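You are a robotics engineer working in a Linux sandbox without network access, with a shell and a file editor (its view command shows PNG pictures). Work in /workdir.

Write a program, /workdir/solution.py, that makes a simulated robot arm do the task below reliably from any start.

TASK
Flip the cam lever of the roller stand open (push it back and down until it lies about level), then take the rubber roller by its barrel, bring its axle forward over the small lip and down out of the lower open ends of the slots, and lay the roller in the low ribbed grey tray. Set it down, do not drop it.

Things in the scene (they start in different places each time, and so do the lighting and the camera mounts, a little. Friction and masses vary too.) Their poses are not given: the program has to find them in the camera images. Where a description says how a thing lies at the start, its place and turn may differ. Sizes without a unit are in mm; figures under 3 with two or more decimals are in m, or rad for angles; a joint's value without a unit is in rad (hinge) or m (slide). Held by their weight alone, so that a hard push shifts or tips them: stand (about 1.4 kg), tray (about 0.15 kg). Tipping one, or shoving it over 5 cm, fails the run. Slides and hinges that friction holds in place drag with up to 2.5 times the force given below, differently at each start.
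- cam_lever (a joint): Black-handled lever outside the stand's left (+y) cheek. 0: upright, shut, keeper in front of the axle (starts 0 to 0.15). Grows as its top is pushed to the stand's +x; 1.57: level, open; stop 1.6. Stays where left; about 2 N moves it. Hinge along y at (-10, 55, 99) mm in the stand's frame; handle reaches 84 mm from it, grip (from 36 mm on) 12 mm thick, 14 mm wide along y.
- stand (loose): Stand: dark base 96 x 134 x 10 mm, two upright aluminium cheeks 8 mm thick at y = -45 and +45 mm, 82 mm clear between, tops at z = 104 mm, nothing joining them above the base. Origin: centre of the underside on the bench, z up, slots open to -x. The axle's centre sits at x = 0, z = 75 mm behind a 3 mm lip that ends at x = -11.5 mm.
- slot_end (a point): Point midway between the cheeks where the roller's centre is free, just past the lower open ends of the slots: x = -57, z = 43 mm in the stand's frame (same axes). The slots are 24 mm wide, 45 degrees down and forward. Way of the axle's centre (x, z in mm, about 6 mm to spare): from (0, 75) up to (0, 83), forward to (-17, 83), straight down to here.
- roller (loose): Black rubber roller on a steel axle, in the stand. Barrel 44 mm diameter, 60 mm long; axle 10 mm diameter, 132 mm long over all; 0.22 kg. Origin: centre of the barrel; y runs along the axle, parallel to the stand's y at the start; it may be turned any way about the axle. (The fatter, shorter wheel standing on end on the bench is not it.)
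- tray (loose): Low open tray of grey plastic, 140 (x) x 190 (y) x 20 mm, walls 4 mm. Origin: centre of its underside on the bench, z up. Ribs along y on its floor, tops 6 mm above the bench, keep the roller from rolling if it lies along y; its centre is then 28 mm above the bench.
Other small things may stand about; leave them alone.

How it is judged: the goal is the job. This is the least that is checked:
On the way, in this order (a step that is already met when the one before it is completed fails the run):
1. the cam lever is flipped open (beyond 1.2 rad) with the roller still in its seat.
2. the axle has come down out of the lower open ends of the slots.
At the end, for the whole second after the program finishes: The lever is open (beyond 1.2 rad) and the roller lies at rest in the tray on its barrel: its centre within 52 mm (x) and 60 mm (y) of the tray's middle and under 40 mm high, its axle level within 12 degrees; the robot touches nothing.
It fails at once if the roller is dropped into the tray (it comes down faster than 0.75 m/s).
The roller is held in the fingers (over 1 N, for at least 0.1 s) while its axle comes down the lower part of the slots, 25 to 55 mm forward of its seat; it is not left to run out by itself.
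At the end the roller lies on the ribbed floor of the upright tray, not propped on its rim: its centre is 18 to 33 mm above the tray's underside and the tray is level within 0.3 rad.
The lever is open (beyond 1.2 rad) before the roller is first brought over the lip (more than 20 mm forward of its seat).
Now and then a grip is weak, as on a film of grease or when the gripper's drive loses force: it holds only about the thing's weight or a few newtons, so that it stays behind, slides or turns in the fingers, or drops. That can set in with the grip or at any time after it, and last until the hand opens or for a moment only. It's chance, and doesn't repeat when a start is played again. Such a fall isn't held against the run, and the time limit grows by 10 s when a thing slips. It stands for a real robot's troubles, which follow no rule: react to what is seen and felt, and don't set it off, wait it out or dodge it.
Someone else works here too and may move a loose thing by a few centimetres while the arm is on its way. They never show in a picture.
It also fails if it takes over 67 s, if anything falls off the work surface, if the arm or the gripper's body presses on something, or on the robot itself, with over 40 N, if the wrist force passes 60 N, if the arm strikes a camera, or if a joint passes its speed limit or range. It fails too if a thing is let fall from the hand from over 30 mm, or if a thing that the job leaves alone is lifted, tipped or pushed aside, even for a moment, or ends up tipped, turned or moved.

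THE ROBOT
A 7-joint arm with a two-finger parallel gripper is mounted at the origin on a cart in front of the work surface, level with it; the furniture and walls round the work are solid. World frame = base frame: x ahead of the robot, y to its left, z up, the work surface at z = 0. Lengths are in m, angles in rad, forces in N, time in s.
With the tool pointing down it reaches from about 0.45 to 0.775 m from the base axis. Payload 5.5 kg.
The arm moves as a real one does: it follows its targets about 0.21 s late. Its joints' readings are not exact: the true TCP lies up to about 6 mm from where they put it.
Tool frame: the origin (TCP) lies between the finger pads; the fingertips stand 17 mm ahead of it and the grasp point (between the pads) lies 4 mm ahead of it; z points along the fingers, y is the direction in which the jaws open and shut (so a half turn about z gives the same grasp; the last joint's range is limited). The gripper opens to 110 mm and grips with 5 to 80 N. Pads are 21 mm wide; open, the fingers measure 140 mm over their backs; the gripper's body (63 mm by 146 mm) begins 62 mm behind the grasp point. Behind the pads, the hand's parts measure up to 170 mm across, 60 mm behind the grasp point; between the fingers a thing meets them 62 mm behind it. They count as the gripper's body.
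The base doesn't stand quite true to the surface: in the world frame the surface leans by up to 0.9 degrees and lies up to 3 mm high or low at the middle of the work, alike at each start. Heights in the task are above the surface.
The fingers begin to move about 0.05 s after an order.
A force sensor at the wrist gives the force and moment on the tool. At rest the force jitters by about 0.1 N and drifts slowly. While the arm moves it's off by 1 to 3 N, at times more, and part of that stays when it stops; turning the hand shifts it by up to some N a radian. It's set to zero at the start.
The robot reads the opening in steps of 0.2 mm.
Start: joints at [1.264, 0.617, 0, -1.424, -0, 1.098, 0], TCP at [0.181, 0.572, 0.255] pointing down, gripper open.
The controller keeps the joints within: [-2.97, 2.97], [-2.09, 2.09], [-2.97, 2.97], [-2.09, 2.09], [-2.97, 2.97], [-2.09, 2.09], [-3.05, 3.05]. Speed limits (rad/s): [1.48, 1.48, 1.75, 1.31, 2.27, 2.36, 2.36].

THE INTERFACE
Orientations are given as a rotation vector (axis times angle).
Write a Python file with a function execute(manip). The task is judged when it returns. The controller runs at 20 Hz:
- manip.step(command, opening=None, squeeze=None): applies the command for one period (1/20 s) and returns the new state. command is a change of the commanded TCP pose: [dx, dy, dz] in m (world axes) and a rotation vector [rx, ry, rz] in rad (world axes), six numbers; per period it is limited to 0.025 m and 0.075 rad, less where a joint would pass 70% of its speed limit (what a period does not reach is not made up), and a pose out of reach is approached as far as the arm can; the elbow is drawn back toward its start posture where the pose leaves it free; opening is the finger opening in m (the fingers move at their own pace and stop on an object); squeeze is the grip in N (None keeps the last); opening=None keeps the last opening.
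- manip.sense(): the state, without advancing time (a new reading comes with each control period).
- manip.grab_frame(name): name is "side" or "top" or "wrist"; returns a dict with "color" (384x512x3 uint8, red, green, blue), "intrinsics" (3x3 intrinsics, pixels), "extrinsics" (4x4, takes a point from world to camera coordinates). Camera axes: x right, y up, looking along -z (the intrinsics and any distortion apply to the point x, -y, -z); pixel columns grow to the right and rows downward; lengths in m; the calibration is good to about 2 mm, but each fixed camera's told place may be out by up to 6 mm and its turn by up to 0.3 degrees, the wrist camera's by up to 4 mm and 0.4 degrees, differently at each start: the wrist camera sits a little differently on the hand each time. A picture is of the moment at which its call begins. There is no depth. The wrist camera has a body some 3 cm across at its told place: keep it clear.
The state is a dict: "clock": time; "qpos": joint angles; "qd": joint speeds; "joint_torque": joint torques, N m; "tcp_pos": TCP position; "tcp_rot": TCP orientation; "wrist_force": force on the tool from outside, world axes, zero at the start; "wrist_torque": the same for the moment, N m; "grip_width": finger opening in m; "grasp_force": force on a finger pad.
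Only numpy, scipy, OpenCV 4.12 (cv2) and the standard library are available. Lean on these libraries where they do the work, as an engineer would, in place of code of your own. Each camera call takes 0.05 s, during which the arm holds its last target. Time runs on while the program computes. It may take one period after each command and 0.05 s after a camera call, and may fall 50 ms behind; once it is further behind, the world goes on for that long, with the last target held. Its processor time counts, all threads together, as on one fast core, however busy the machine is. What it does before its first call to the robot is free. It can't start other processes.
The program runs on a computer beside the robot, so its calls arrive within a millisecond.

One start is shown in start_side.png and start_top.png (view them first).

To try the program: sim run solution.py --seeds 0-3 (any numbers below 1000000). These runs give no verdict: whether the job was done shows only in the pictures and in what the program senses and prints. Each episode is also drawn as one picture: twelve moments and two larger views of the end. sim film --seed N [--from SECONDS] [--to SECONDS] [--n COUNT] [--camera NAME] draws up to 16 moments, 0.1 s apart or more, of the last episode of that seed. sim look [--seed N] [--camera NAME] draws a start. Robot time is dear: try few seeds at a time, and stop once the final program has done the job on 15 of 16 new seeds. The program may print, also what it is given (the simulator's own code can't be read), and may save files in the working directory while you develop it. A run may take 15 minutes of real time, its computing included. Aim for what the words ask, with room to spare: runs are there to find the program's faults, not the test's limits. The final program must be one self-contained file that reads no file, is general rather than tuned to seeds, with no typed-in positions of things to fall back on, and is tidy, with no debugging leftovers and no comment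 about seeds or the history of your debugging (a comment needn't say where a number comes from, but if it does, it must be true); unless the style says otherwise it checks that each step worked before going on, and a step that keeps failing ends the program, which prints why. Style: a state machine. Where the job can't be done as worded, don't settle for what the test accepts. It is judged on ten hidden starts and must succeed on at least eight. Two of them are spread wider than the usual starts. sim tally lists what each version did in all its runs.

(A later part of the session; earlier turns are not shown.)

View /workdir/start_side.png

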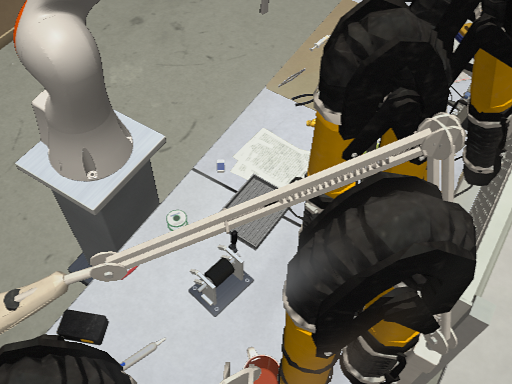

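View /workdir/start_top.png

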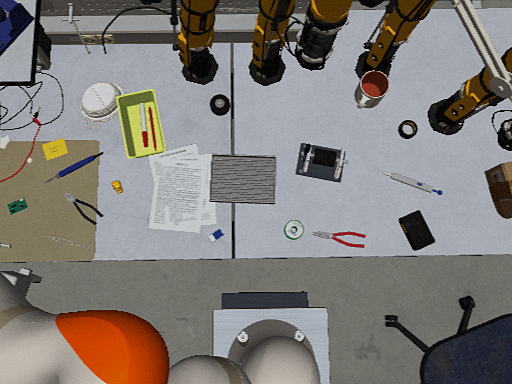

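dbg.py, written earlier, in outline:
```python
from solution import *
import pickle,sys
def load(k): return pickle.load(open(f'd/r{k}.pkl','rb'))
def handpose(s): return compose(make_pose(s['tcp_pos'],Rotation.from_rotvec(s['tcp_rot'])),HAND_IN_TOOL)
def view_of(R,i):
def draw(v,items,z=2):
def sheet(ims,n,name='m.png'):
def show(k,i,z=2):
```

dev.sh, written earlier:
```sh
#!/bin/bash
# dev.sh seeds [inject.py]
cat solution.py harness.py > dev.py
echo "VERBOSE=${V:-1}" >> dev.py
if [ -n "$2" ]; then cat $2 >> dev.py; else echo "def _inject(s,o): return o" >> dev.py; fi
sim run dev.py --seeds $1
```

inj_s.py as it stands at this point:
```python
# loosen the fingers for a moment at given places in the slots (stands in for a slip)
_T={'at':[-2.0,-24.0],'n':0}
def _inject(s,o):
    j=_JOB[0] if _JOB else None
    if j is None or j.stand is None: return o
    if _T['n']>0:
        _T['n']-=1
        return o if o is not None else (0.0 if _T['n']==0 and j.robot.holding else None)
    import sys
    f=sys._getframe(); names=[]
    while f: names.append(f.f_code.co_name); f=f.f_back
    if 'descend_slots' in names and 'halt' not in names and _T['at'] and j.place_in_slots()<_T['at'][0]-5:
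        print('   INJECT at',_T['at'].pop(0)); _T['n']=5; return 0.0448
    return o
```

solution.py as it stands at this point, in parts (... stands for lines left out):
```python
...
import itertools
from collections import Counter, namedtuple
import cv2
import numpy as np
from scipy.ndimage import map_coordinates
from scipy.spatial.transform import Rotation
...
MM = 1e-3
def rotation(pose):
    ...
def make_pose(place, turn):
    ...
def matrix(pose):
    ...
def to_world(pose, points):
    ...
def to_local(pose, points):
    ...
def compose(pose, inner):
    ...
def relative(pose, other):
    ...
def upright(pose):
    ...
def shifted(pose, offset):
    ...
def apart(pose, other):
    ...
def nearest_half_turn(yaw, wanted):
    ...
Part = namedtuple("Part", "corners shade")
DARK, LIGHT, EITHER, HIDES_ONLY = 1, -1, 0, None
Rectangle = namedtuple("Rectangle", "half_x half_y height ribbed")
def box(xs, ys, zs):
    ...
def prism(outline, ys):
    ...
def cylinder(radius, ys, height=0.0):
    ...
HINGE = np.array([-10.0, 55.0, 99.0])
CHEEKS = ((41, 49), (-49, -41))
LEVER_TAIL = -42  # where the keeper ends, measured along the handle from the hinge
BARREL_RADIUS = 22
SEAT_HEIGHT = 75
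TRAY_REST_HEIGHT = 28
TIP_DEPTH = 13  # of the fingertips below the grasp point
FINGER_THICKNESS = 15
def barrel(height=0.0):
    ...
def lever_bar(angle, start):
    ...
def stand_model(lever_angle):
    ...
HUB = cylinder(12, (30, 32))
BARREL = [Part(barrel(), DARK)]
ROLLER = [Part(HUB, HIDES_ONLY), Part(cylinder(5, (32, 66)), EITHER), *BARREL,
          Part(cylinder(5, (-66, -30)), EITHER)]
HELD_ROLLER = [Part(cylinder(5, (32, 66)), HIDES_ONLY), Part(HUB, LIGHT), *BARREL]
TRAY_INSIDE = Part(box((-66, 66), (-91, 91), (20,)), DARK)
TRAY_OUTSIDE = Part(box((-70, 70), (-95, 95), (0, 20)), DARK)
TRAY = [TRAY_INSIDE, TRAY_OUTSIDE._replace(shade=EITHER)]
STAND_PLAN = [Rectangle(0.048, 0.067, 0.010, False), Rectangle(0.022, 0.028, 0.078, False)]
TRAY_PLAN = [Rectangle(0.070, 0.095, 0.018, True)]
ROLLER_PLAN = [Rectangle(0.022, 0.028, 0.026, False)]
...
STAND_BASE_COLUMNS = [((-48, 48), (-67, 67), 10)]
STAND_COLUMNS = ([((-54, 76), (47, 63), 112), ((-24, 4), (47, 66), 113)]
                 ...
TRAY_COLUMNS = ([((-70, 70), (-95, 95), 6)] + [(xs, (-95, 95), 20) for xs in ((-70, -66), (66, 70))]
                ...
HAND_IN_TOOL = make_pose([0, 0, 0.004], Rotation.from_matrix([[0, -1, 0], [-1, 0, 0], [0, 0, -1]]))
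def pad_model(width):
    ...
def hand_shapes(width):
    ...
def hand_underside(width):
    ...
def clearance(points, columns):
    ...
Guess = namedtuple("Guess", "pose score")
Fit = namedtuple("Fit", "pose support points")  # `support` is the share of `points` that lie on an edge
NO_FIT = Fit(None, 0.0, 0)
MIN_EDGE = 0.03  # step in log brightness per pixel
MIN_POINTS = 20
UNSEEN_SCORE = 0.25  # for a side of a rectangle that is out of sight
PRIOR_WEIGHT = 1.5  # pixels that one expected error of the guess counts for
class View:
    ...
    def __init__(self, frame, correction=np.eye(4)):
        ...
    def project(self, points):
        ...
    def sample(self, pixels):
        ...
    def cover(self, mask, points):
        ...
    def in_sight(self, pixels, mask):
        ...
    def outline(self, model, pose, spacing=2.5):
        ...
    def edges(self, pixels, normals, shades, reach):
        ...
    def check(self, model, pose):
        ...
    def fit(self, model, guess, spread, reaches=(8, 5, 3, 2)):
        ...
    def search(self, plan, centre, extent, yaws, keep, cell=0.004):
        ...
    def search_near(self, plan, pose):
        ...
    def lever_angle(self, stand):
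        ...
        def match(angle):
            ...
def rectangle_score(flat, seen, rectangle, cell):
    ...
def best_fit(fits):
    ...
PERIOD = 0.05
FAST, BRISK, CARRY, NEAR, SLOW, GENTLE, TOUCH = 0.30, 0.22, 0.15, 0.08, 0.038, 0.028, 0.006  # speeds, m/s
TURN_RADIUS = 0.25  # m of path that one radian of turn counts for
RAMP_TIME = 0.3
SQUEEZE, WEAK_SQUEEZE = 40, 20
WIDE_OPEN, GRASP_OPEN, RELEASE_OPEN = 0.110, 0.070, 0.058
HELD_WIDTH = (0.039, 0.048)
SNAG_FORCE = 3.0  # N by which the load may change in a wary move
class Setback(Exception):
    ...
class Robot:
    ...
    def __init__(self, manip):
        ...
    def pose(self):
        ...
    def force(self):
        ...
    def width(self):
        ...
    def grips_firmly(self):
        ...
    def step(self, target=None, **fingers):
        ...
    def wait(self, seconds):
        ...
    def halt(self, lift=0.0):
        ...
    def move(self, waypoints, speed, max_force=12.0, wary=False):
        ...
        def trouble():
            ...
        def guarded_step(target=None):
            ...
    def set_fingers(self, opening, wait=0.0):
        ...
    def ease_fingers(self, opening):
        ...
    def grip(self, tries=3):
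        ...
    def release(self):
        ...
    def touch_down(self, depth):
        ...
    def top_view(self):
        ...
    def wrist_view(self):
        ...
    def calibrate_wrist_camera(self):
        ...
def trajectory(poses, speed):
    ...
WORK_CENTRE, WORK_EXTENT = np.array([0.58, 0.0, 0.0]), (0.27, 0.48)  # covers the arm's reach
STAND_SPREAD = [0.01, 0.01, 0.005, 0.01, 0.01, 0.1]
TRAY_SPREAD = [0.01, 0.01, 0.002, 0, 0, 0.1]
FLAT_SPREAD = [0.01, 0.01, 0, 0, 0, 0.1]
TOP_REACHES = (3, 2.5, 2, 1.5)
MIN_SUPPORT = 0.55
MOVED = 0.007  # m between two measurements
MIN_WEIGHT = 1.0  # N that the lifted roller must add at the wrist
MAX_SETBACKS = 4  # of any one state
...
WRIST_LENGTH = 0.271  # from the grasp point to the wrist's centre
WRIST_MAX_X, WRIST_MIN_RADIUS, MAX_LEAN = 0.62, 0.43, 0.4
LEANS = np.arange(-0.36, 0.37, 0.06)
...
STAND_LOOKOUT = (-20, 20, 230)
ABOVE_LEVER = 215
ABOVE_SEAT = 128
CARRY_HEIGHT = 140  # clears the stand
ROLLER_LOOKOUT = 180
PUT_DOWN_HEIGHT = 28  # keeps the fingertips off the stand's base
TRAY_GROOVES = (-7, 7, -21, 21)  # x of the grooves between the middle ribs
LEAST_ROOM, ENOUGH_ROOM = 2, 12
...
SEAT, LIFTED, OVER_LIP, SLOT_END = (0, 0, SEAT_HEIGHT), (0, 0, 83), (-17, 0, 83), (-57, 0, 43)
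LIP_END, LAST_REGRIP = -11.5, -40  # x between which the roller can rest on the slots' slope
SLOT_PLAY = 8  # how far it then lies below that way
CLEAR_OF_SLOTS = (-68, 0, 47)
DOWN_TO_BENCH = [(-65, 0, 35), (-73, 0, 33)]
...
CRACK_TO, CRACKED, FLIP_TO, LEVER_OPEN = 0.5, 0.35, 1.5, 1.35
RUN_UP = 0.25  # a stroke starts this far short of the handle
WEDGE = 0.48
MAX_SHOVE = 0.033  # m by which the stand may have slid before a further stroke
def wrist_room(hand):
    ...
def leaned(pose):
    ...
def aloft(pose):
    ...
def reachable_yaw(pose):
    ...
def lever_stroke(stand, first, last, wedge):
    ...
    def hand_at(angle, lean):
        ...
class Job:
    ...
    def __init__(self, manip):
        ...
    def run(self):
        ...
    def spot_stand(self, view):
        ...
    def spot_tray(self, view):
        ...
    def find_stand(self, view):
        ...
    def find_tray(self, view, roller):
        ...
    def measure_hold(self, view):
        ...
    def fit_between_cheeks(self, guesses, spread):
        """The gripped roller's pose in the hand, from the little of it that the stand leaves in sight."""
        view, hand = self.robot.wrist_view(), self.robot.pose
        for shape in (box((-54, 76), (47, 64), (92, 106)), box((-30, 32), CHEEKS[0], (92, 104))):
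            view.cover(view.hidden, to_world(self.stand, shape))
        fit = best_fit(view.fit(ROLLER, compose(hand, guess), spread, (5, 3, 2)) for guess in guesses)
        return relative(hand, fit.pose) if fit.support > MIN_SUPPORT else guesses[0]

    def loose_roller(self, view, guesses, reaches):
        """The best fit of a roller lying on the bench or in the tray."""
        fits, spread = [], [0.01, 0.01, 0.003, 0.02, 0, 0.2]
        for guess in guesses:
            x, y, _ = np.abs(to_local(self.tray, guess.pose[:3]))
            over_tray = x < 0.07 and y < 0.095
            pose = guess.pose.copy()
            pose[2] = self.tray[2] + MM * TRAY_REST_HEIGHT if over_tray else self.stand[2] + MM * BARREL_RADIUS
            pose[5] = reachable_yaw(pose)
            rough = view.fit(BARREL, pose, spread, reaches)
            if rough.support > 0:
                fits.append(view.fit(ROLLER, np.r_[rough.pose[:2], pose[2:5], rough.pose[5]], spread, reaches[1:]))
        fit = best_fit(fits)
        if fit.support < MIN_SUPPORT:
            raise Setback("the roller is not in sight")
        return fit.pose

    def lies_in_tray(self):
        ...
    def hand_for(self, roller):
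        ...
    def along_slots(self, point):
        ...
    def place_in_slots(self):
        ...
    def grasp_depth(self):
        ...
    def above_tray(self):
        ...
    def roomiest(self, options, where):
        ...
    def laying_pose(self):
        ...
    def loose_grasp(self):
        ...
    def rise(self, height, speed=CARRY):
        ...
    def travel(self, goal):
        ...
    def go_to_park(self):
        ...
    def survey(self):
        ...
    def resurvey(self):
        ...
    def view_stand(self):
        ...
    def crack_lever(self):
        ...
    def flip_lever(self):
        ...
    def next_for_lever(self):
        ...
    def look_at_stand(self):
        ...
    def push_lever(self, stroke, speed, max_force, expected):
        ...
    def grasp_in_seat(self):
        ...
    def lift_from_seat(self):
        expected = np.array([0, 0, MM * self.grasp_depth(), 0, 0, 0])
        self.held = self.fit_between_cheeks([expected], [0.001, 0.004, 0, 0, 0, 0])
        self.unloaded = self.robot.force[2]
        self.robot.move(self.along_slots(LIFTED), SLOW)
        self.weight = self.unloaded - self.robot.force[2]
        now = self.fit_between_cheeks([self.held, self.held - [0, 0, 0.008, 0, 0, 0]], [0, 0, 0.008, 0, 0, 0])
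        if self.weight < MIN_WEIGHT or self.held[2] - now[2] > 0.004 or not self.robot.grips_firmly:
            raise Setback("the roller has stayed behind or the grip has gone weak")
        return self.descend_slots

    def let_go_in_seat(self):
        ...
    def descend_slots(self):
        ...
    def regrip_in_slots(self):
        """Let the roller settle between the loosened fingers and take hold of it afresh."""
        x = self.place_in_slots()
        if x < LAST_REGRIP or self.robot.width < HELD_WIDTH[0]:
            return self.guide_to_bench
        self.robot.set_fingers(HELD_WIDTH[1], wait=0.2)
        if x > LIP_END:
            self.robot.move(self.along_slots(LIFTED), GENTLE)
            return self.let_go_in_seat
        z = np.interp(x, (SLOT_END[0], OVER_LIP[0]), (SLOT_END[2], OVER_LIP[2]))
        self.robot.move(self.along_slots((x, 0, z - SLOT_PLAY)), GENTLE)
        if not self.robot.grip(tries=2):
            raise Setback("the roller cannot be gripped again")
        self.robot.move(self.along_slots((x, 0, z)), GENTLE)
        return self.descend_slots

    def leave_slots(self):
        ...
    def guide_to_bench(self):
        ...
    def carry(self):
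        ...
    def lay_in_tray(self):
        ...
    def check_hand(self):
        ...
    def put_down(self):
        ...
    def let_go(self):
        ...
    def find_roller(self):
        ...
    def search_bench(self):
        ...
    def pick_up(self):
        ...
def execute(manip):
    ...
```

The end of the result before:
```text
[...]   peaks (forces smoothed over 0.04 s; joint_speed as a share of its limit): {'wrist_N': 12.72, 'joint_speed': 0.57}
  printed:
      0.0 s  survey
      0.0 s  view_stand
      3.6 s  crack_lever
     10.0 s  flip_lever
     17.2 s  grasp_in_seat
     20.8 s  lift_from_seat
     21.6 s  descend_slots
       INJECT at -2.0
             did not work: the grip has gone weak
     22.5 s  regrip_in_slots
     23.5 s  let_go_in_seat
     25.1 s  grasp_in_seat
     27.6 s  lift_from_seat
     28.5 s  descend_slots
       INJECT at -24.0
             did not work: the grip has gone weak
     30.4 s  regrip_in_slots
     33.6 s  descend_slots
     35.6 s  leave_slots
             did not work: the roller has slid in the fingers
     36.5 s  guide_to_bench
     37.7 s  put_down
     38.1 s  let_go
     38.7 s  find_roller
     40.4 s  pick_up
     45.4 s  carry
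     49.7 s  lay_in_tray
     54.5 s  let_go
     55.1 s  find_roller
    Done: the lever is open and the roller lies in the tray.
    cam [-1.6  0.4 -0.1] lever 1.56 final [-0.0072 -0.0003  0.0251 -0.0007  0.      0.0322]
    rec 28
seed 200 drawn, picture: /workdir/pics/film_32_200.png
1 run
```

```bash
cd /workdir && python3 -c "
from dbg import *
steps(28,29.8,36.6)
R=load(28)
for f in R['fits']:
    if 10<=f[0]<=14 and f[2][0] is not None: print(f[0],len(f[1]),relative(handpose(R['frames'][f[0]][2]),f[2][0]),f[2][1:])
" | cut -c1-120
```

```text
29.84 [590.4  61.3  72.7] [-0.9  0.2 -1. ] [-0.4  0.5 -3.1] [-0.   -0.01  0.  ] 43.4 40.0
29.89 [589.5  61.5  71.7] [-0.9  0.2 -1. ] [-0.2 -0.1 -3.2] [-0.   -0.02  0.01] 43.4 40.0
29.94 [588.6  61.7  70.7] [-0.9  0.2 -1. ] [-0.7 -0.4 -3.1] [-0.02 -0.01  0.01] 43.4 40.0
29.99 [587.6  61.9  69.6] [-0.9  0.2 -1. ] [-0.4  0.2 -2.9] [-0.01 -0.    0.  ] 43.4 40.0
30.04 [586.7  62.1  68.7] [-0.9  0.2 -1. ] [ 0.   0.3 -0.3] [-0.01 -0.02  0.01] 44.3 0.0
30.09 [585.6  62.4  67.6] [ 3.5 -0.8  3.9] [-3.1  0.5 -0.3] [-0.01  0.33  0.01] 44.6 0.6
30.14 [585.   62.5  67. ] [0. 0. 0.] [-2.6  0.9 -1.1] [ 0.08  0.37 -0.  ] 44.8 0.8
30.19 [585.1  62.5  67.1] [0. 0. 0.] [-4.2  1.2 -0.1] [ 0.19  0.77 -0.  ] 44.8 2.1
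30.24 [585.3  62.4  67.5] [0. 0. 0.] [-4.8  1.   0.3] [0.15 0.89 0.  ] 44.8 2.3
30.29 [585.7  62.3  67.8] [0. 0. 0.] [-3.2  0.7 -1.1] [ 0.14  0.6  -0.01] 43.4 40.0
30.34 [585.9  62.3  68. ] [0. 0. 0.] [-3.7  0.7 -0.7] [ 0.14  0.64 -0.01] 43.4 40.0
30.39 [586.1  62.2  68.2] [0. 0. 0.] [-3.3  0.7 -1. ] [ 0.14  0.62 -0.  ] 43.4 40.0
30.44 [586.2  62.2  68.3] [0. 0. 0.] [-3.4  0.7 -1.2] [ 0.14  0.61 -0.02] 43.4 40.0
30.49 [586.3  62.2  68.4] [0. 0. 0.] [-1.6  0.3 -0.5] [0.05 0.25 0.  ] 46.4 0.7
30.54 [586.5  62.1  68.5] [0. 0. 0.] [-1.7  0.3 -0.5] [0.05 0.27 0.  ] 47.4 0.8
30.59 [586.5  62.2  68.5] [0. 0. 0.] [-1.6  0.3 -0.6] [0.06 0.27 0.  ] 47.8 0.8
30.64 [586.5  62.2  68.5] [0. 0. 0.] [-1.6  0.3 -0.6] [0.06 0.28 0.  ] 48.0 0.7
30.69 [586.5  62.1  68.6] [ 0.  -0.  -0.2] [-1.6  0.4 -0.6] [ 0.06  0.27 -0.  ] 48.0 0.7
30.74 [586.5  62.2  68.6] [ 0.  -0.  -0.4] [-1.8  0.3 -0.3] [ 0.06  0.28 -0.01] 48.0 0.8
30.79 [586.5  62.2  68.5] [ 0.  -0.  -0.7] [-1.8  0.5 -0.5] [ 0.06  0.28 -0.01] 48.0 0.8
30.84 [586.6  62.1  68.3] [ 0.  -0.  -0.9] [-2.   0.6 -0.4] [ 0.07  0.32 -0.01] 48.0 0.9
30.89 [586.5  62.1  67.9] [ 0.  -0.  -1.1] [-2.5  1.  -0.3] [ 0.1   0.44 -0.01] 48.0 1.2
30.94 [586.5  62.1  67.3] [ 0.  -0.  -1.3] [-3.4  0.8 -0. ] [ 0.14  0.59 -0.  ] 48.0 1.6
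30.99 [586.5  62.2  66.6] [ 0.  -0.  -1.1] [-4.3  0.8  0.4] [0.18 0.79 0.  ] 48.1 2.1
31.04 [586.4  62.1  65.7] [ 0.  -0.  -0.9] [-5.2  1.   0.2] [0.23 0.96 0.  ] 48.1 2.5
31.09 [586.4  62.2  64.8] [ 0.  -0.  -0.7] [-5.1  1.   0.1] [0.19 0.86 0.01] 48.1 2.3
31.14 [586.4  62.2  63.8] [ 0.  -0.  -0.4] [-5.   1.1 -0. ] [ 0.19  0.86 -0.  ] 48.1 2.3
31.19 [586.5  62.1  62.9] [ 0.  -0.  -0.2] [-4.7  1.6 -0.4] [ 0.2   0.86 -0.  ] 48.1 2.3
31.24 [586.5  62.2  62.2] [0. 0. 0.] [-4.5  1.4  0. ] [ 0.2   0.86 -0.01] 48.1 2.3
31.29 [586.5  62.2  61.6] [0. 0. 0.] [-4.6  1.2  0. ] [ 0.19  0.85 -0.  ] 48.1 2.3
31.34 [586.5  62.2  61.2] [0. 0. 0.] [-4.6  1.3  0.2] [0.18 0.84 0.  ] 48.1 2.3
31.39 [586.6  62.1  61. ] [0. 0. 0.] [-4.7  1.2  0.1] [ 0.18  0.85 -0.  ] 48.1 2.3
31.44 [586.5  62.2  60.8] [0. 0. 0.] [-4.6  1.2  0.1] [ 0.19  0.84 -0.01] 48.1 2.3
31.49 [586.5  62.1  60.7] [0. 0. 0.] [-4.6  1.1  0.1] [ 0.18  0.85 -0.01] 48.1 2.3
31.54 [586.6  62.2  60.6] [0. 0. 0.] [-4.6  1.1  0.1] [ 0.17  0.85 -0.01] 48.1 2.3
31.59 [586.5  62.1  60.6] [0. 0. 0.] [-4.6  1.1  0. ] [ 0.17  0.85 -0.01] 48.1 2.3
31.64 [586.5  62.2  60.5] [0. 0. 0.] [-4.6  1.1 -0.1] [0.16 0.85 0.01] 48.1 2.3
31.69 [586.5  62.2  60.5] [0. 0. 0.] [-4.8  1.2 -0. ] [ 0.17  0.84 -0.  ] 48.1 2.3
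31.74 [586.5  62.2  60.5] [0. 0. 0.] [-4.7  1.1  0.2] [ 0.17  0.86 -0.01] 48.1 2.3
31.79 [586.5  62.1  60.5] [0. 0. 0.] [-4.5  1.1  0.1] [ 0.18  0.85 -0.  ] 48.1 2.3
31.84 [586.5  62.1  60.5] [0. 0. 0.] [-4.6  1.2 -0. ] [ 0.18  0.84 -0.01] 48.1 2.3
31.89 [586.6  62.2  60.5] [0. 0. 0.] [-4.7  1.2  0.1] [ 0.17  0.86 -0.01] 48.1 2.3
31.94 [586.6  62.2  60.5] [0. 0. 0.] [-4.6  1.1  0.1] [ 0.18  0.85 -0.  ] 48.1 2.3
31.99 [586.5  62.2  60.5] [0. 0. 0.] [-4.7  1.2  0.1] [ 0.17  0.85 -0.  ] 48.1 2.3
32.04 [586.5  62.1  60.5] [0. 0. 0.] [-4.8  1.3  0. ] [ 0.18  0.86 -0.  ] 48.1 2.3
32.09 [586.6  62.2  60.5] [0. 0. 0.] [-4.6  1.2  0.1] [ 0.18  0.85 -0.01] 48.1 2.3
32.14 [586.6  62.1  60.5] [0. 0. 0.] [-4.3  1.2 -0. ] [ 0.17  0.81 -0.01] 47.4 2.2
32.19 [586.5  62.1  60.5] [0. 0. 0.] [-4.3  1.1  0.2] [ 0.17  0.79 -0.01] 46.4 2.2
32.24 [586.6  62.1  60.5] [0. 0. 0.] [-4.3  1.1  0. ] [ 0.17  0.79 -0.01] 45.3 2.1
32.29 [586.6  62.1  60.5] [0. 0. 0.] [-4.4  1.2 -0. ] [ 0.16  0.79 -0.  ] 44.3 2.1
32.34 [586.6  62.2  60.5] [0. 0. 0.] [-4.5  1.1 -0. ] [ 0.17  0.79 -0.01] 43.4 36.7
32.39 [586.6  62.2  60.5] [0. 0. 0.] [-4.4  1.   0.1] [0.17 0.78 0.  ] 43.4 40.0
32.44 [586.6  62.2  60.6] [0. 0. 0.] [-4.5  1.1  0.1] [ 0.17  0.79 -0.  ] 43.4 40.0
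32.49 [586.6  62.1  60.5] [0. 0. 0.] [-4.4  1.2  0. ] [ 0.16  0.78 -0.01] 43.4 40.0
32.54 [586.6  62.2  60.5] [0. 0. 0.] [-4.4  1.2  0. ] [ 0.17  0.79 -0.01] 43.4 40.0
32.59 [586.6  62.2  60.5] [0. 0. 0.] [-4.3  1.2 -0. ] [ 0.16  0.78 -0.01] 43.4 40.0
32.64 [586.6  62.1  60.5] [0. 0. 0.] [-4.4  1.3  0.1] [ 0.16  0.78 -0.01] 43.4 40.0
32.69 [586.6  62.1  60.5] [0. 0. 0.] [-4.4  1.1  0. ] [ 0.16  0.8  -0.02] 43.4 40.0
32.74 [586.6  62.1  60.5] [0. 0. 0.] [-4.5  1.2  0.1] [ 0.17  0.79 -0.01] 43.4 40.0
32.79 [586.6  62.1  60.5] [0. 0. 0.] [-4.6  1.1  0. ] [ 0.18  0.8  -0.01] 43.4 40.0
32.84 [586.6  62.2  60.5] [-0.   0.   0.2] [-4.5  1.1  0.1] [ 0.17  0.8  -0.01] 43.4 40.0
32.89 [586.6  62.2  60.6] [-0.   0.   0.4] [-4.4  1.2 -0.4] [ 0.16  0.78 -0.01] 43.4 40.0
32.94 [586.6  62.1  60.7] [-0.   0.   0.7] [-3.5  0.6 -1.5] [ 0.12  0.59 -0.  ] 43.4 40.0
32.99 [586.6  62.1  60.8] [-0.   0.   0.9] [-1.6  0.2 -2.5] [ 0.04  0.18 -0.01] 43.4 40.0
33.04 [586.8  62.1  61.2] [-0.   0.   1.1] [-0.3  0.1 -2.8] [-0.01 -0.03  0.  ] 43.4 40.0
33.09 [586.8  62.1  61.7] [-0.   0.   1.3] [-0.8  0.1 -3.3] [ 0.   -0.01 -0.  ] 43.4 40.0
33.14 [586.8  62.1  62.5] [-0.   0.   1.1] [-0.8 -0.1 -3.4] [-0.01 -0.01  0.  ] 43.4 40.0
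33.19 [586.8  62.1  63.4] [-0.   0.   0.9] [-0.5 -0.7 -3.5] [-0.01 -0.02  0.01] 43.4 40.0
33.24 [586.7  62.1  64.3] [-0.   0.   0.7] [-0.4 -0.6 -3.4] [-0.01 -0.01  0.01] 43.4 40.0
33.29 [586.8  62.1  65.3] [-0.   0.   0.4] [-0.4 -0.1 -2.9] [-0.01 -0.   -0.  ] 43.4 40.0
33.34 [586.7  62.1  66.2] [-0.   0.   0.2] [-0.5 -0.1 -2.9] [-0.01 -0.01  0.  ] 43.4 40.0
33.39 [586.7  62.2  66.9] [0. 0. 0.] [-0.1 -0.2 -3. ] [-0.02 -0.01  0.01] 43.4 40.0
33.44 [586.6  62.2  67.5] [0. 0. 0.] [-0.3 -0.3 -2.9] [-0.02 -0.01  0.01] 43.4 40.0
33.49 [586.7  62.2  67.9] [0. 0. 0.] [-0.3  0.1 -2.8] [-0.01 -0.02 -0.  ] 43.4 40.0
33.54 [586.6  62.1  68.2] [0. 0. 0.] [-0.4  0.3 -2.9] [-0.01 -0.01 -0.  ] 43.4 40.0
33.59 [586.6  62.1  68.3] [0. 0. 0.] [-0.3  0.2 -3. ] [-0.02 -0.02  0.01] 43.4 40.0
33.64 [586.6  62.1  68.4] [0. 0. 0.] [-0.2  0.2 -3.3] [-0.02 -0.02  0.01] 43.4 40.0
33.69 [586.6  62.1  68.5] [-0.2  0.  -0.2] [-0.2  0.2 -3.2] [-0.01 -0.02  0.  ] 43.4 40.0
33.74 [586.6  62.1  68.5] [-0.3  0.1 -0.3] [-0.3  0.3 -3.1] [-0.02 -0.02 -0.  ] 43.4 40.0
33.79 [586.5  62.2  68.5] [-0.5  0.1 -0.5] [ 0.   0.1 -3.3] [-0.01 -0.03  0.01] 43.4 40.0
33.84 [586.4  62.2  68.3] [-0.6  0.1 -0.7] [-0.1  0.  -2.9] [-0.02 -0.03  0.  ] 43.4 40.0
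33.89 [586.2  62.2  68.1] [-0.8  0.2 -0.8] [-0.4 -0.1 -2.4] [-0.01 -0.02 -0.01] 43.4 40.0
33.94 [585.8  62.3  67.7] [-0.9  0.2 -1. ] [-0.2  0.2 -2.6] [-0.01 -0.01  0.01] 43.4 40.0
33.99 [585.3  62.5  67.1] [-0.9  0.2 -1. ] [-0.6  0.1 -2.6] [-0.01 -0.02  0.  ] 43.4 40.0
34.04 [584.7  62.6  66.4] [-0.9  0.2 -1. ] [ 0.  -0.1 -2.5] [-0.   -0.02  0.  ] 43.4 40.0
34.09 [584.   62.8  65.7] [-0.9  0.2 -1. ] [-0.2  0.1 -3.1] [ 0.   -0.01  0.  ] 43.4 40.0
34.14 [583.2  62.9  64.8] [-0.9  0.2 -1. ] [-0.   1.  -2.7] [-0.02 -0.02  0.  ] 43.4 40.0
34.19 [582.4  63.1  63.9] [-0.9  0.2 -1. ] [ 0.   0.2 -3.1] [-0.01 -0.02  0.01] 43.4 40.0
34.24 [581.5  63.3  63. ] [-0.9  0.2 -1. ] [-0.1  0.4 -2.4] [-0.02 -0.01 -0.01] 43.4 40.0
34.29 [580.7  63.6  62. ] [-0.9  0.2 -1. ] [ 0.1  0.1 -3.1] [-0.01 -0.01 -0.  ] 43.4 40.0
34.34 [579.7  63.7  61. ] [-0.9  0.2 -1. ] [ 0.1  0.1 -2.9] [-0.02 -0.   -0.  ] 43.4 40.0
34.39 [578.8  63.9  60. ] [-0.9  0.2 -1. ] [-0.2  0.  -3. ] [-0.01 -0.01 -0.01] 43.4 40.0
34.44 [578.   64.1  59. ] [-0.9  0.2 -1. ] [ 0.2  0.2 -3.2] [-0.   -0.02  0.  ] 43.4 40.0
34.49 [577.1  64.4  58. ] [-0.9  0.2 -1. ] [-0.   0.  -2.7] [-0.02 -0.02  0.01] 43.4 40.0
34.54 [576.2  64.6  57. ] [-0.9  0.2 -1. ] [-0.6 -0.1 -3.2] [-0.01 -0.01  0.01] 43.4 40.0
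34.59 [575.2  64.8  56. ] [-0.9  0.2 -1. ] [-0.5  0.2 -3.1] [-0.01 -0.01  0.01] 43.4 40.0
34.64 [574.4  64.9  55.1] [-0.9  0.2 -1. ] [ 0.3 -0.3 -2.9] [-0.02 -0.01  0.01] 43.4 40.0
34.69 [573.5  65.2  54. ] [-0.9  0.2 -1. ] [ 0.1 -0.3 -2.9] [-0.01 -0.    0.01] 43.4 40.0
34.74 [572.6  65.3  53. ] [-0.9  0.2 -1. ] [-0.1 -0.3 -3. ] [-0.02 -0.01  0.01] 43.4 40.0
34.79 [571.6  65.6  52. ] [-0.9  0.2 -1. ] [-0.2 -0.2 -3. ] [-0.01  0.   -0.  ] 43.4 40.0
34.84 [570.8  65.7  51.1] [-0.9  0.2 -1. ] [ 0.1  0.3 -3.1] [-0.01 -0.01 -0.  ] 43.4 40.0
34.89 [569.9  66.   50.1] [-0.9  0.2 -1. ] [-0.3  0.4 -2.8] [-0.02 -0.02 -0.  ] 43.4 40.0
34.94 [569.   66.2  49. ] [-0.9  0.2 -1. ] [-0.5 -0.1 -3. ] [-0.01 -0.01  0.  ] 43.4 40.0
34.99 [568.1  66.4  48.1] [-0.9  0.2 -1. ] [-0.3 -0.3 -3. ] [-0.  0.  0.] 43.4 40.0
35.04 [567.2  66.6  47.1] [-0.9  0.2 -1. ] [-0.6 -0.5 -3.1] [-0.01  0.    0.  ] 43.4 40.0
35.09 [566.2  66.7  46.1] [-0.9  0.2 -1. ] [-0.   0.3 -3. ] [-0.02 -0.02  0.01] 43.4 40.0
35.14 [565.4  67.   45.1] [-0.9  0.2 -1. ] [-0.5  0.3 -2.9] [-0.02 -0.01 -0.  ] 43.4 40.0
35.19 [564.5  67.2  44.1] [-0.9  0.2 -1. ] [-0.8  0.3 -3.2] [-0.01 -0.01  0.02] 43.4 40.0
35.24 [563.6  67.4  43.1] [-0.8  0.2 -0.8] [-0.2  0.  -3.3] [-0.02 -0.01  0.01] 43.4 40.0
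35.29 [562.6  67.6  42.1] [-0.6  0.1 -0.7] [ 0.  -0.5 -3. ] [-0.01 -0.01  0.  ] 43.4 40.0
35.34 [561.9  67.8  41.2] [-0.5  0.1 -0.5] [-0.9 -0.5 -3. ] [-0.01 -0.01  0.01] 43.4 40.0
35.39 [561.1  68.   40.4] [-0.3  0.1 -0.3] [-0.4 -0.3 -2.7] [-0.02  0.    0.  ] 43.4 40.0
35.44 [560.4  68.2  39.6] [-0.2  0.  -0.2] [-0.2 -0.1 -2.9] [-0.   -0.01 -0.01] 43.4 40.0
35.49 [559.8  68.3  39. ] [0. 0. 0.] [-0.5  0.  -3.3] [-0.01  0.    0.  ] 43.4 40.0
35.54 [559.4  68.4  38.5] [0. 0. 0.] [-0.6  0.2 -3.5] [-0.01  0.01 -0.  ] 43.4 40.0
35.59 [559.1  68.4  38.2] [0. 0. 0.] [-0.4  0.2 -3.1] [-0.01 -0.01 -0.  ] 43.4 40.0
35.64 [559.   68.5  38. ] [0. 0. 0.] [-0.3 -0.  -3.5] [-0.02 -0.01  0.01] 43.4 40.0
35.69 [558.8  68.6  37.9] [-0.3  0.1  0.1] [-0.4  0.2 -3.1] [-0.01 -0.    0.01] 43.4 40.0
35.74 [558.7  68.5  37.8] [-0.5  0.1  0.2] [-0.1  0.  -3.1] [-0.02 -0.01  0.  ] 43.4 40.0
35.79 [558.6  68.5  37.8] [-0.8  0.2  0.3] [-0.1 -0.1 -3.1] [-0.02 -0.02 -0.  ] 43.4 40.0
35.84 [558.4  68.6  37.9] [-1.   0.2  0.3] [-0.1  0.  -3.1] [-0.   -0.02  0.  ] 43.4 40.0
35.89 [557.9  68.7  38. ] [-1.3  0.3  0.4] [-0.2  0.2 -3.3] [-0.01 -0.03 -0.01] 43.4 40.0
35.94 [557.3  68.8  38.2] [-1.5  0.4  0.5] [ 0.4  0.2 -3.2] [-0.03 -0.03 -0.01] 43.4 40.0
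35.99 [556.4  69.1  38.4] [-1.5  0.4  0.5] [ 0.3  0.2 -2.1] [-0.02 -0.03 -0.01] 43.4 40.0
36.04 [555.3  69.3  38.8] [-1.3  0.3  0.4] [ 0.2  0.2 -3.6] [-0.01 -0.03 -0.01] 43.4 40.0
36.09 [554.2  69.6  39.2] [-1.   0.2  0.3] [-0.1  0.2 -3.5] [-0.01 -0.02 -0.01] 43.4 40.0
36.14 [552.9  69.9  39.6] [-0.8  0.2  0.3] [-0.1 -0.3 -3.8] [-0.01 -0.01 -0.  ] 43.4 40.0
36.19 [551.7  70.2  40. ] [-0.5  0.1  0.2] [ 0.1 -0.  -3.7] [-0.02 -0.01  0.01] 43.4 40.0
36.24 [550.7  70.4  40.3] [-0.3  0.1  0.1] [ 0.3 -0.4 -3.4] [-0.    0.01  0.01] 43.4 40.0
36.29 [549.8  70.7  40.7] [0. 0. 0.] [ 0.3 -0.3 -3.1] [-0.02  0.01 -0.  ] 43.4 40.0
36.34 [549.2  70.8  40.9] [0. 0. 0.] [-0.   0.  -3.1] [-0.01 -0.01 -0.  ] 43.4 40.0
36.39 [548.6  70.9  41. ] [0. 0. 0.] [-0.4 -0.1 -2.9] [-0.01  0.01 -0.  ] 43.4 40.0
36.44 [548.3  71.   41.1] [0. 0. 0.] [-0.5  0.1 -3. ] [-0.01 -0.    0.01] 43.4 40.0
36.49 [548.2  71.   41.2] [0. 0. 0.] [-0.6 -0.  -3.1] [-0.01 -0.    0.01] 43.4 40.0
36.59 [547.9  71.1  41.2] [ 0.1 -0.  -0.2] [-0.3 -0.1 -3. ] [-0.01 -0.01  0.01] 43.4 40.0
10 10 [ 0.0023 -0.0003 -0.1279 -0.0031 -0.0371  0.0011] (np.float64(0.8322147651006712), 298)
11 4 [-0.0002 -0.0017  0.002  -0.      0.     -0.    ] (np.float64(0.9032258064516129), 31)
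12 4 [-0.0002 -0.0017  0.002  -0.      0.     -0.    ] (np.float64(0.7027027027027027), 37)
12 4 [-0.0002 -0.0017  0.0019 -0.      0.     -0.    ] (np.float64(0.6944444444444444), 36)
13 3 [-0.0002 -0.0013 -0.0035  0.061   0.     -0.    ] (np.float64(0.41836734693877553), 98)
13 3 [-0.0002 -0.0029  0.0019 -0.2201  0.     -0.    ] (np.float64(0.5342465753424658), 73)
13 3 [-0.0003 -0.0009 -0.0037 -0.0131  0.     -0.    ] (np.float64(0.8571428571428571), 91)
13 3 [-0.0002 -0.0006 -0.0001  0.2749  0.      0.    ] (np.float64(0.26666666666666666), 105)
13 3 [-0.0005 -0.0008 -0.0055 -0.2494  0.     -0.    ] (np.float64(0.38461538461538464), 78)
13 3 [-0.0003 -0.001  -0.0038 -0.0128  0.     -0.    ] (np.float64(0.8681318681318682), 91)
13 3 [-0.0003 -0.0021 -0.0061  0.0849  0.     -0.    ] (np.float64(0.45263157894736844), 95)
14 1 [-0.0014 -0.0018 -0.1599  0.0012 -0.0001 -0.0032] (np.float64(0.8817204301075269), 93)
14 4 [-0.0013 -0.0015 -0.1591 -0.0017 -0.0001 -0.0008] (np.float64(0.935251798561151), 139)
14 1 [-0.0014 -0.0019 -0.16    0.0007 -0.0001 -0.0009] (np.float64(0.8817204301075269), 93)
14 4 [-0.0013 -0.0015 -0.159  -0.0014 -0.0001 -0.0008] (np.float64(0.935251798561151), 139)
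14 1 [-0.002  -0.0007 -0.1579  0.     -0.0001 -0.3166] (np.float64(0.27956989247311825), 93)
14 4 [-0.0012 -0.0005 -0.1573  0.0015 -0.0001 -0.1964] (np.float64(0.3120567375886525), 141)
14 1 [ 0.0875 -0.1175 -0.1575  0.0003 -0.0001  0.0902] (np.float64(0.38095238095238093), 21)
14 4 [ 0.0863 -0.1208 -0.1578  0.0001 -0.0001  0.0336] (np.float64(0.24242424242424243), 33)
14 1 [ 0.0961 -0.1082 -0.1576  0.0017  0.     -1.4973] (np.float64(0.7), 20)
14 4 [ 0.096  -0.1091 -0.1579  0.0016  0.0001 -1.5326] (np.float64(0.234375), 64)
14 1 [ 0.1053 -0.083  -0.1583 -0.     -0.0001  0.806 ] (np.float64(0.08888888888888889), 45)
14 4 [ 0.105  -0.0822 -0.158  -0.     -0.0001  0.7899] (np.float64(0.11864406779661017), 59)
14 1 [ 0.1042 -0.09   -0.1577  0.0002 -0.     -0.8405] (np.float64(0.08888888888888889), 45)
14 4 [ 0.1086 -0.0899 -0.158   0.0005 -0.     -0.9233] (np.float64(0.08333333333333333), 72)
14 1 [-0.0886  0.135  -0.1586 -0.0016  0.     -1.2234] (np.float64(0.24193548387096775), 62)
14 4 [-0.0884  0.1352 -0.1578 -0.0029  0.     -1.2241] (np.float64(0.20430107526881722), 93)
```

```bash
cd /workdir && python3 - <<'E'
s=open('solution.py').read()
def rep(a,b):
    global s
    assert s.count(a)==1,a
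    s=s.replace(a,b)
rep("""        self.robot.move(self.along_slots((x, 0, z - SLOT_PLAY)), GENTLE)
        if not self.robot.grip(tries=2):
            raise Setback("the roller cannot be gripped again")
        self.robot.move(self.along_slots((x, 0, z)), GENTLE)
""","""        # The roller leans on the near pad and rolls on a little as that slides down it.
        x, z = x - 2, z - 4
        self.robot.move(self.along_slots((x, 0, z - SLOT_PLAY)), GENTLE)
        if not self.robot.grip(tries=2):
            raise Setback("the roller cannot be gripped again")
        self.robot.move(self.along_slots((x, 0, z)), GENTLE)
        self.measure_sag()
""")
rep("""        now = self.fit_between_cheeks([self.held, self.held - [0, 0, 0.008, 0, 0, 0]], [0, 0, 0.008, 0, 0, 0])
        if self.weight < MIN_WEIGHT or self.held[2] - now[2] > 0.004 or not self.robot.grips_firmly:
""","""        if self.weight < MIN_WEIGHT or self.measure_sag() > 4 or not self.robot.grips_firmly:
""")
rep('''    def loose_roller(self''','''    def measure_sag(self):
        """Between the cheeks, update the roller's height in the hand; returns how far (mm) it has sunk."""
        last, drop = self.held, np.array([0, 0, 0.008, 0, 0, 0])
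        self.held = self.fit_between_cheeks([last, last - drop], drop)
        return (last[2] - self.held[2]) / MM

    def loose_roller(self''')
open('solution.py','w').write(s)
E
sed -i "s/'at':\[-2.0,-24.0\]/'at':[-14.0]/" inj_s.py; ./dev.sh 203 inj_s.py
```

```text
seed 203: ran (41.93 s, 1.08 s of it while the program computed)
  peaks (forces smoothed over 0.04 s; joint_speed as a share of its limit): {'wrist_N': 5.58, 'joint_speed': 0.55}; upsets: ['tray was moved 23 mm at 32.4 s']
  printed:
      0.0 s  survey
      0.0 s  view_stand
               . find_stand f2 [ 0.548   0.0797 -0.     -0.001  -0.0144 -0.195 ] [0.81] F [ 0.2 -0.5 -0.2] w 110.1 g 0
               . lever 0.04
      3.4 s  crack_lever
               . find_stand f3 [ 0.5482  0.0788 -0.003  -0.0002 -0.0094 -0.1901] [0.83] F [-0.  -0.1 -0.3] w 110.1 g 0
               . find_stand f4 [ 0.5482  0.0794 -0.0014  0.0036 -0.0167 -0.1928] [0.79] F [-0.1 -0.  -0.5] w 110.1 g 0
               . lever 0.52
      9.8 s  flip_lever
               . find_stand f5 [ 0.5469  0.0796  0.0018 -0.0023 -0.006  -0.1952] [0.76] F [-0.2  0.4  0.2] w 110.1 g 0
               . find_stand f6 [ 0.548   0.0793 -0.0012 -0.001  -0.0159 -0.1934] [0.8] F [ 0.3 -0.1  0. ] w 110.1 g 0
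               . lever 1.56
     17.0 s  grasp_in_seat
               . find_stand f7 [ 0.5488  0.0788 -0.0011 -0.0038 -0.0228 -0.1943] [0.81] F [-0.   0.  -0.2] w 70.0 g 0
               . lever 1.52
     20.6 s  lift_from_seat
               . fit_between_cheeks f8 [-0.0, -1.4, 2.0, -0.0, 0.0, 0.0] [0.68] F [-0.2 -0.   0.3] w 43.4 g 40
               . fit_between_cheeks f9 [-0.0, -1.4, 3.0, -0.0, 0.0, 0.0] [0.59, 0.57] F [-0.4 -0.  -2.8] w 43.4 g 40
     21.4 s  descend_slots
       INJECT at -14.0
             did not work: the grip has gone weak
     22.8 s  regrip_in_slots
               . fit_between_cheeks f10 [-0.0, -1.4, -0.2, -0.0, 0.0, 0.0] [0.74, 0.74] F [-0.1  0.  -2.4] w 43.4 g 40
     25.6 s  descend_slots
     28.0 s  leave_slots
               . measure_hold f11 (0.3, [-0.2, -1.9, 0.9, -9.4, 0.0, 0.0]) [0.77] F [-0.   0.1 -2.7] w 43.4 g 40
     28.8 s  carry
     33.6 s  lay_in_tray
               . measure_hold f12 (0.8, [-0.1, -2.1, 0.1, -2.7, 0.0, 0.0]) [0.96] F [-0.  -0.1 -2.5] w 43.4 g 40
               . find_tray f12 [ 0.6203 -0.1047  0.0011  0.      0.     -0.0344] [0.99, 0.99, 0.99] F [-0.  -0.1 -2.5] w 43.4 g 40
               . laying_pose f12 [-0.0069  0.0021  0.0279  0.0027  0.      0.    ] [] F [-0.  -0.1 -2.5] w 43.4 g 40
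               . measure_hold f13 (0.2, [0.2, -1.4, 1.7, -8.4, 0.0, 0.0]) [0.96] F [ 0.2 -0.  -2.7] w 43.4 g 40
               . find_tray f13 [ 0.6205 -0.1049  0.0007  0.      0.     -0.0348] [1.0, 1.0, 1.0] F [ 0.2 -0.  -2.7] w 43.4 g 40
               . laying_pose f13 [-0.0072  0.0014  0.0263  0.0084  0.      0.    ] [] F [ 0.2 -0.  -2.7] w 43.4 g 40
     38.1 s  let_go
     38.7 s  find_roller
               . loose_roller f14 [ 0.6134 -0.1047  0.0273  0.0015  0.     -0.0354] [0.95, 0.95, 0.79] F [0.  0.3 0.2] w 109.5 g 0
               . find_tray f14 [ 0.6202 -0.1045  0.0014  0.      0.     -0.0348] [0.99, 0.97, 0.97] F [0.  0.3 0.2] w 109.5 g 0
    Done: the lever is open and the roller lies in the tray.
    cam [-0.1 -1.4 -2.6] lever 1.52 final [-0.0068 -0.0005  0.0259  0.0015  0.     -0.0006]
    rec 29
seed 203 drawn, picture: /workdir/pics/film_33_203.png
1 run
```

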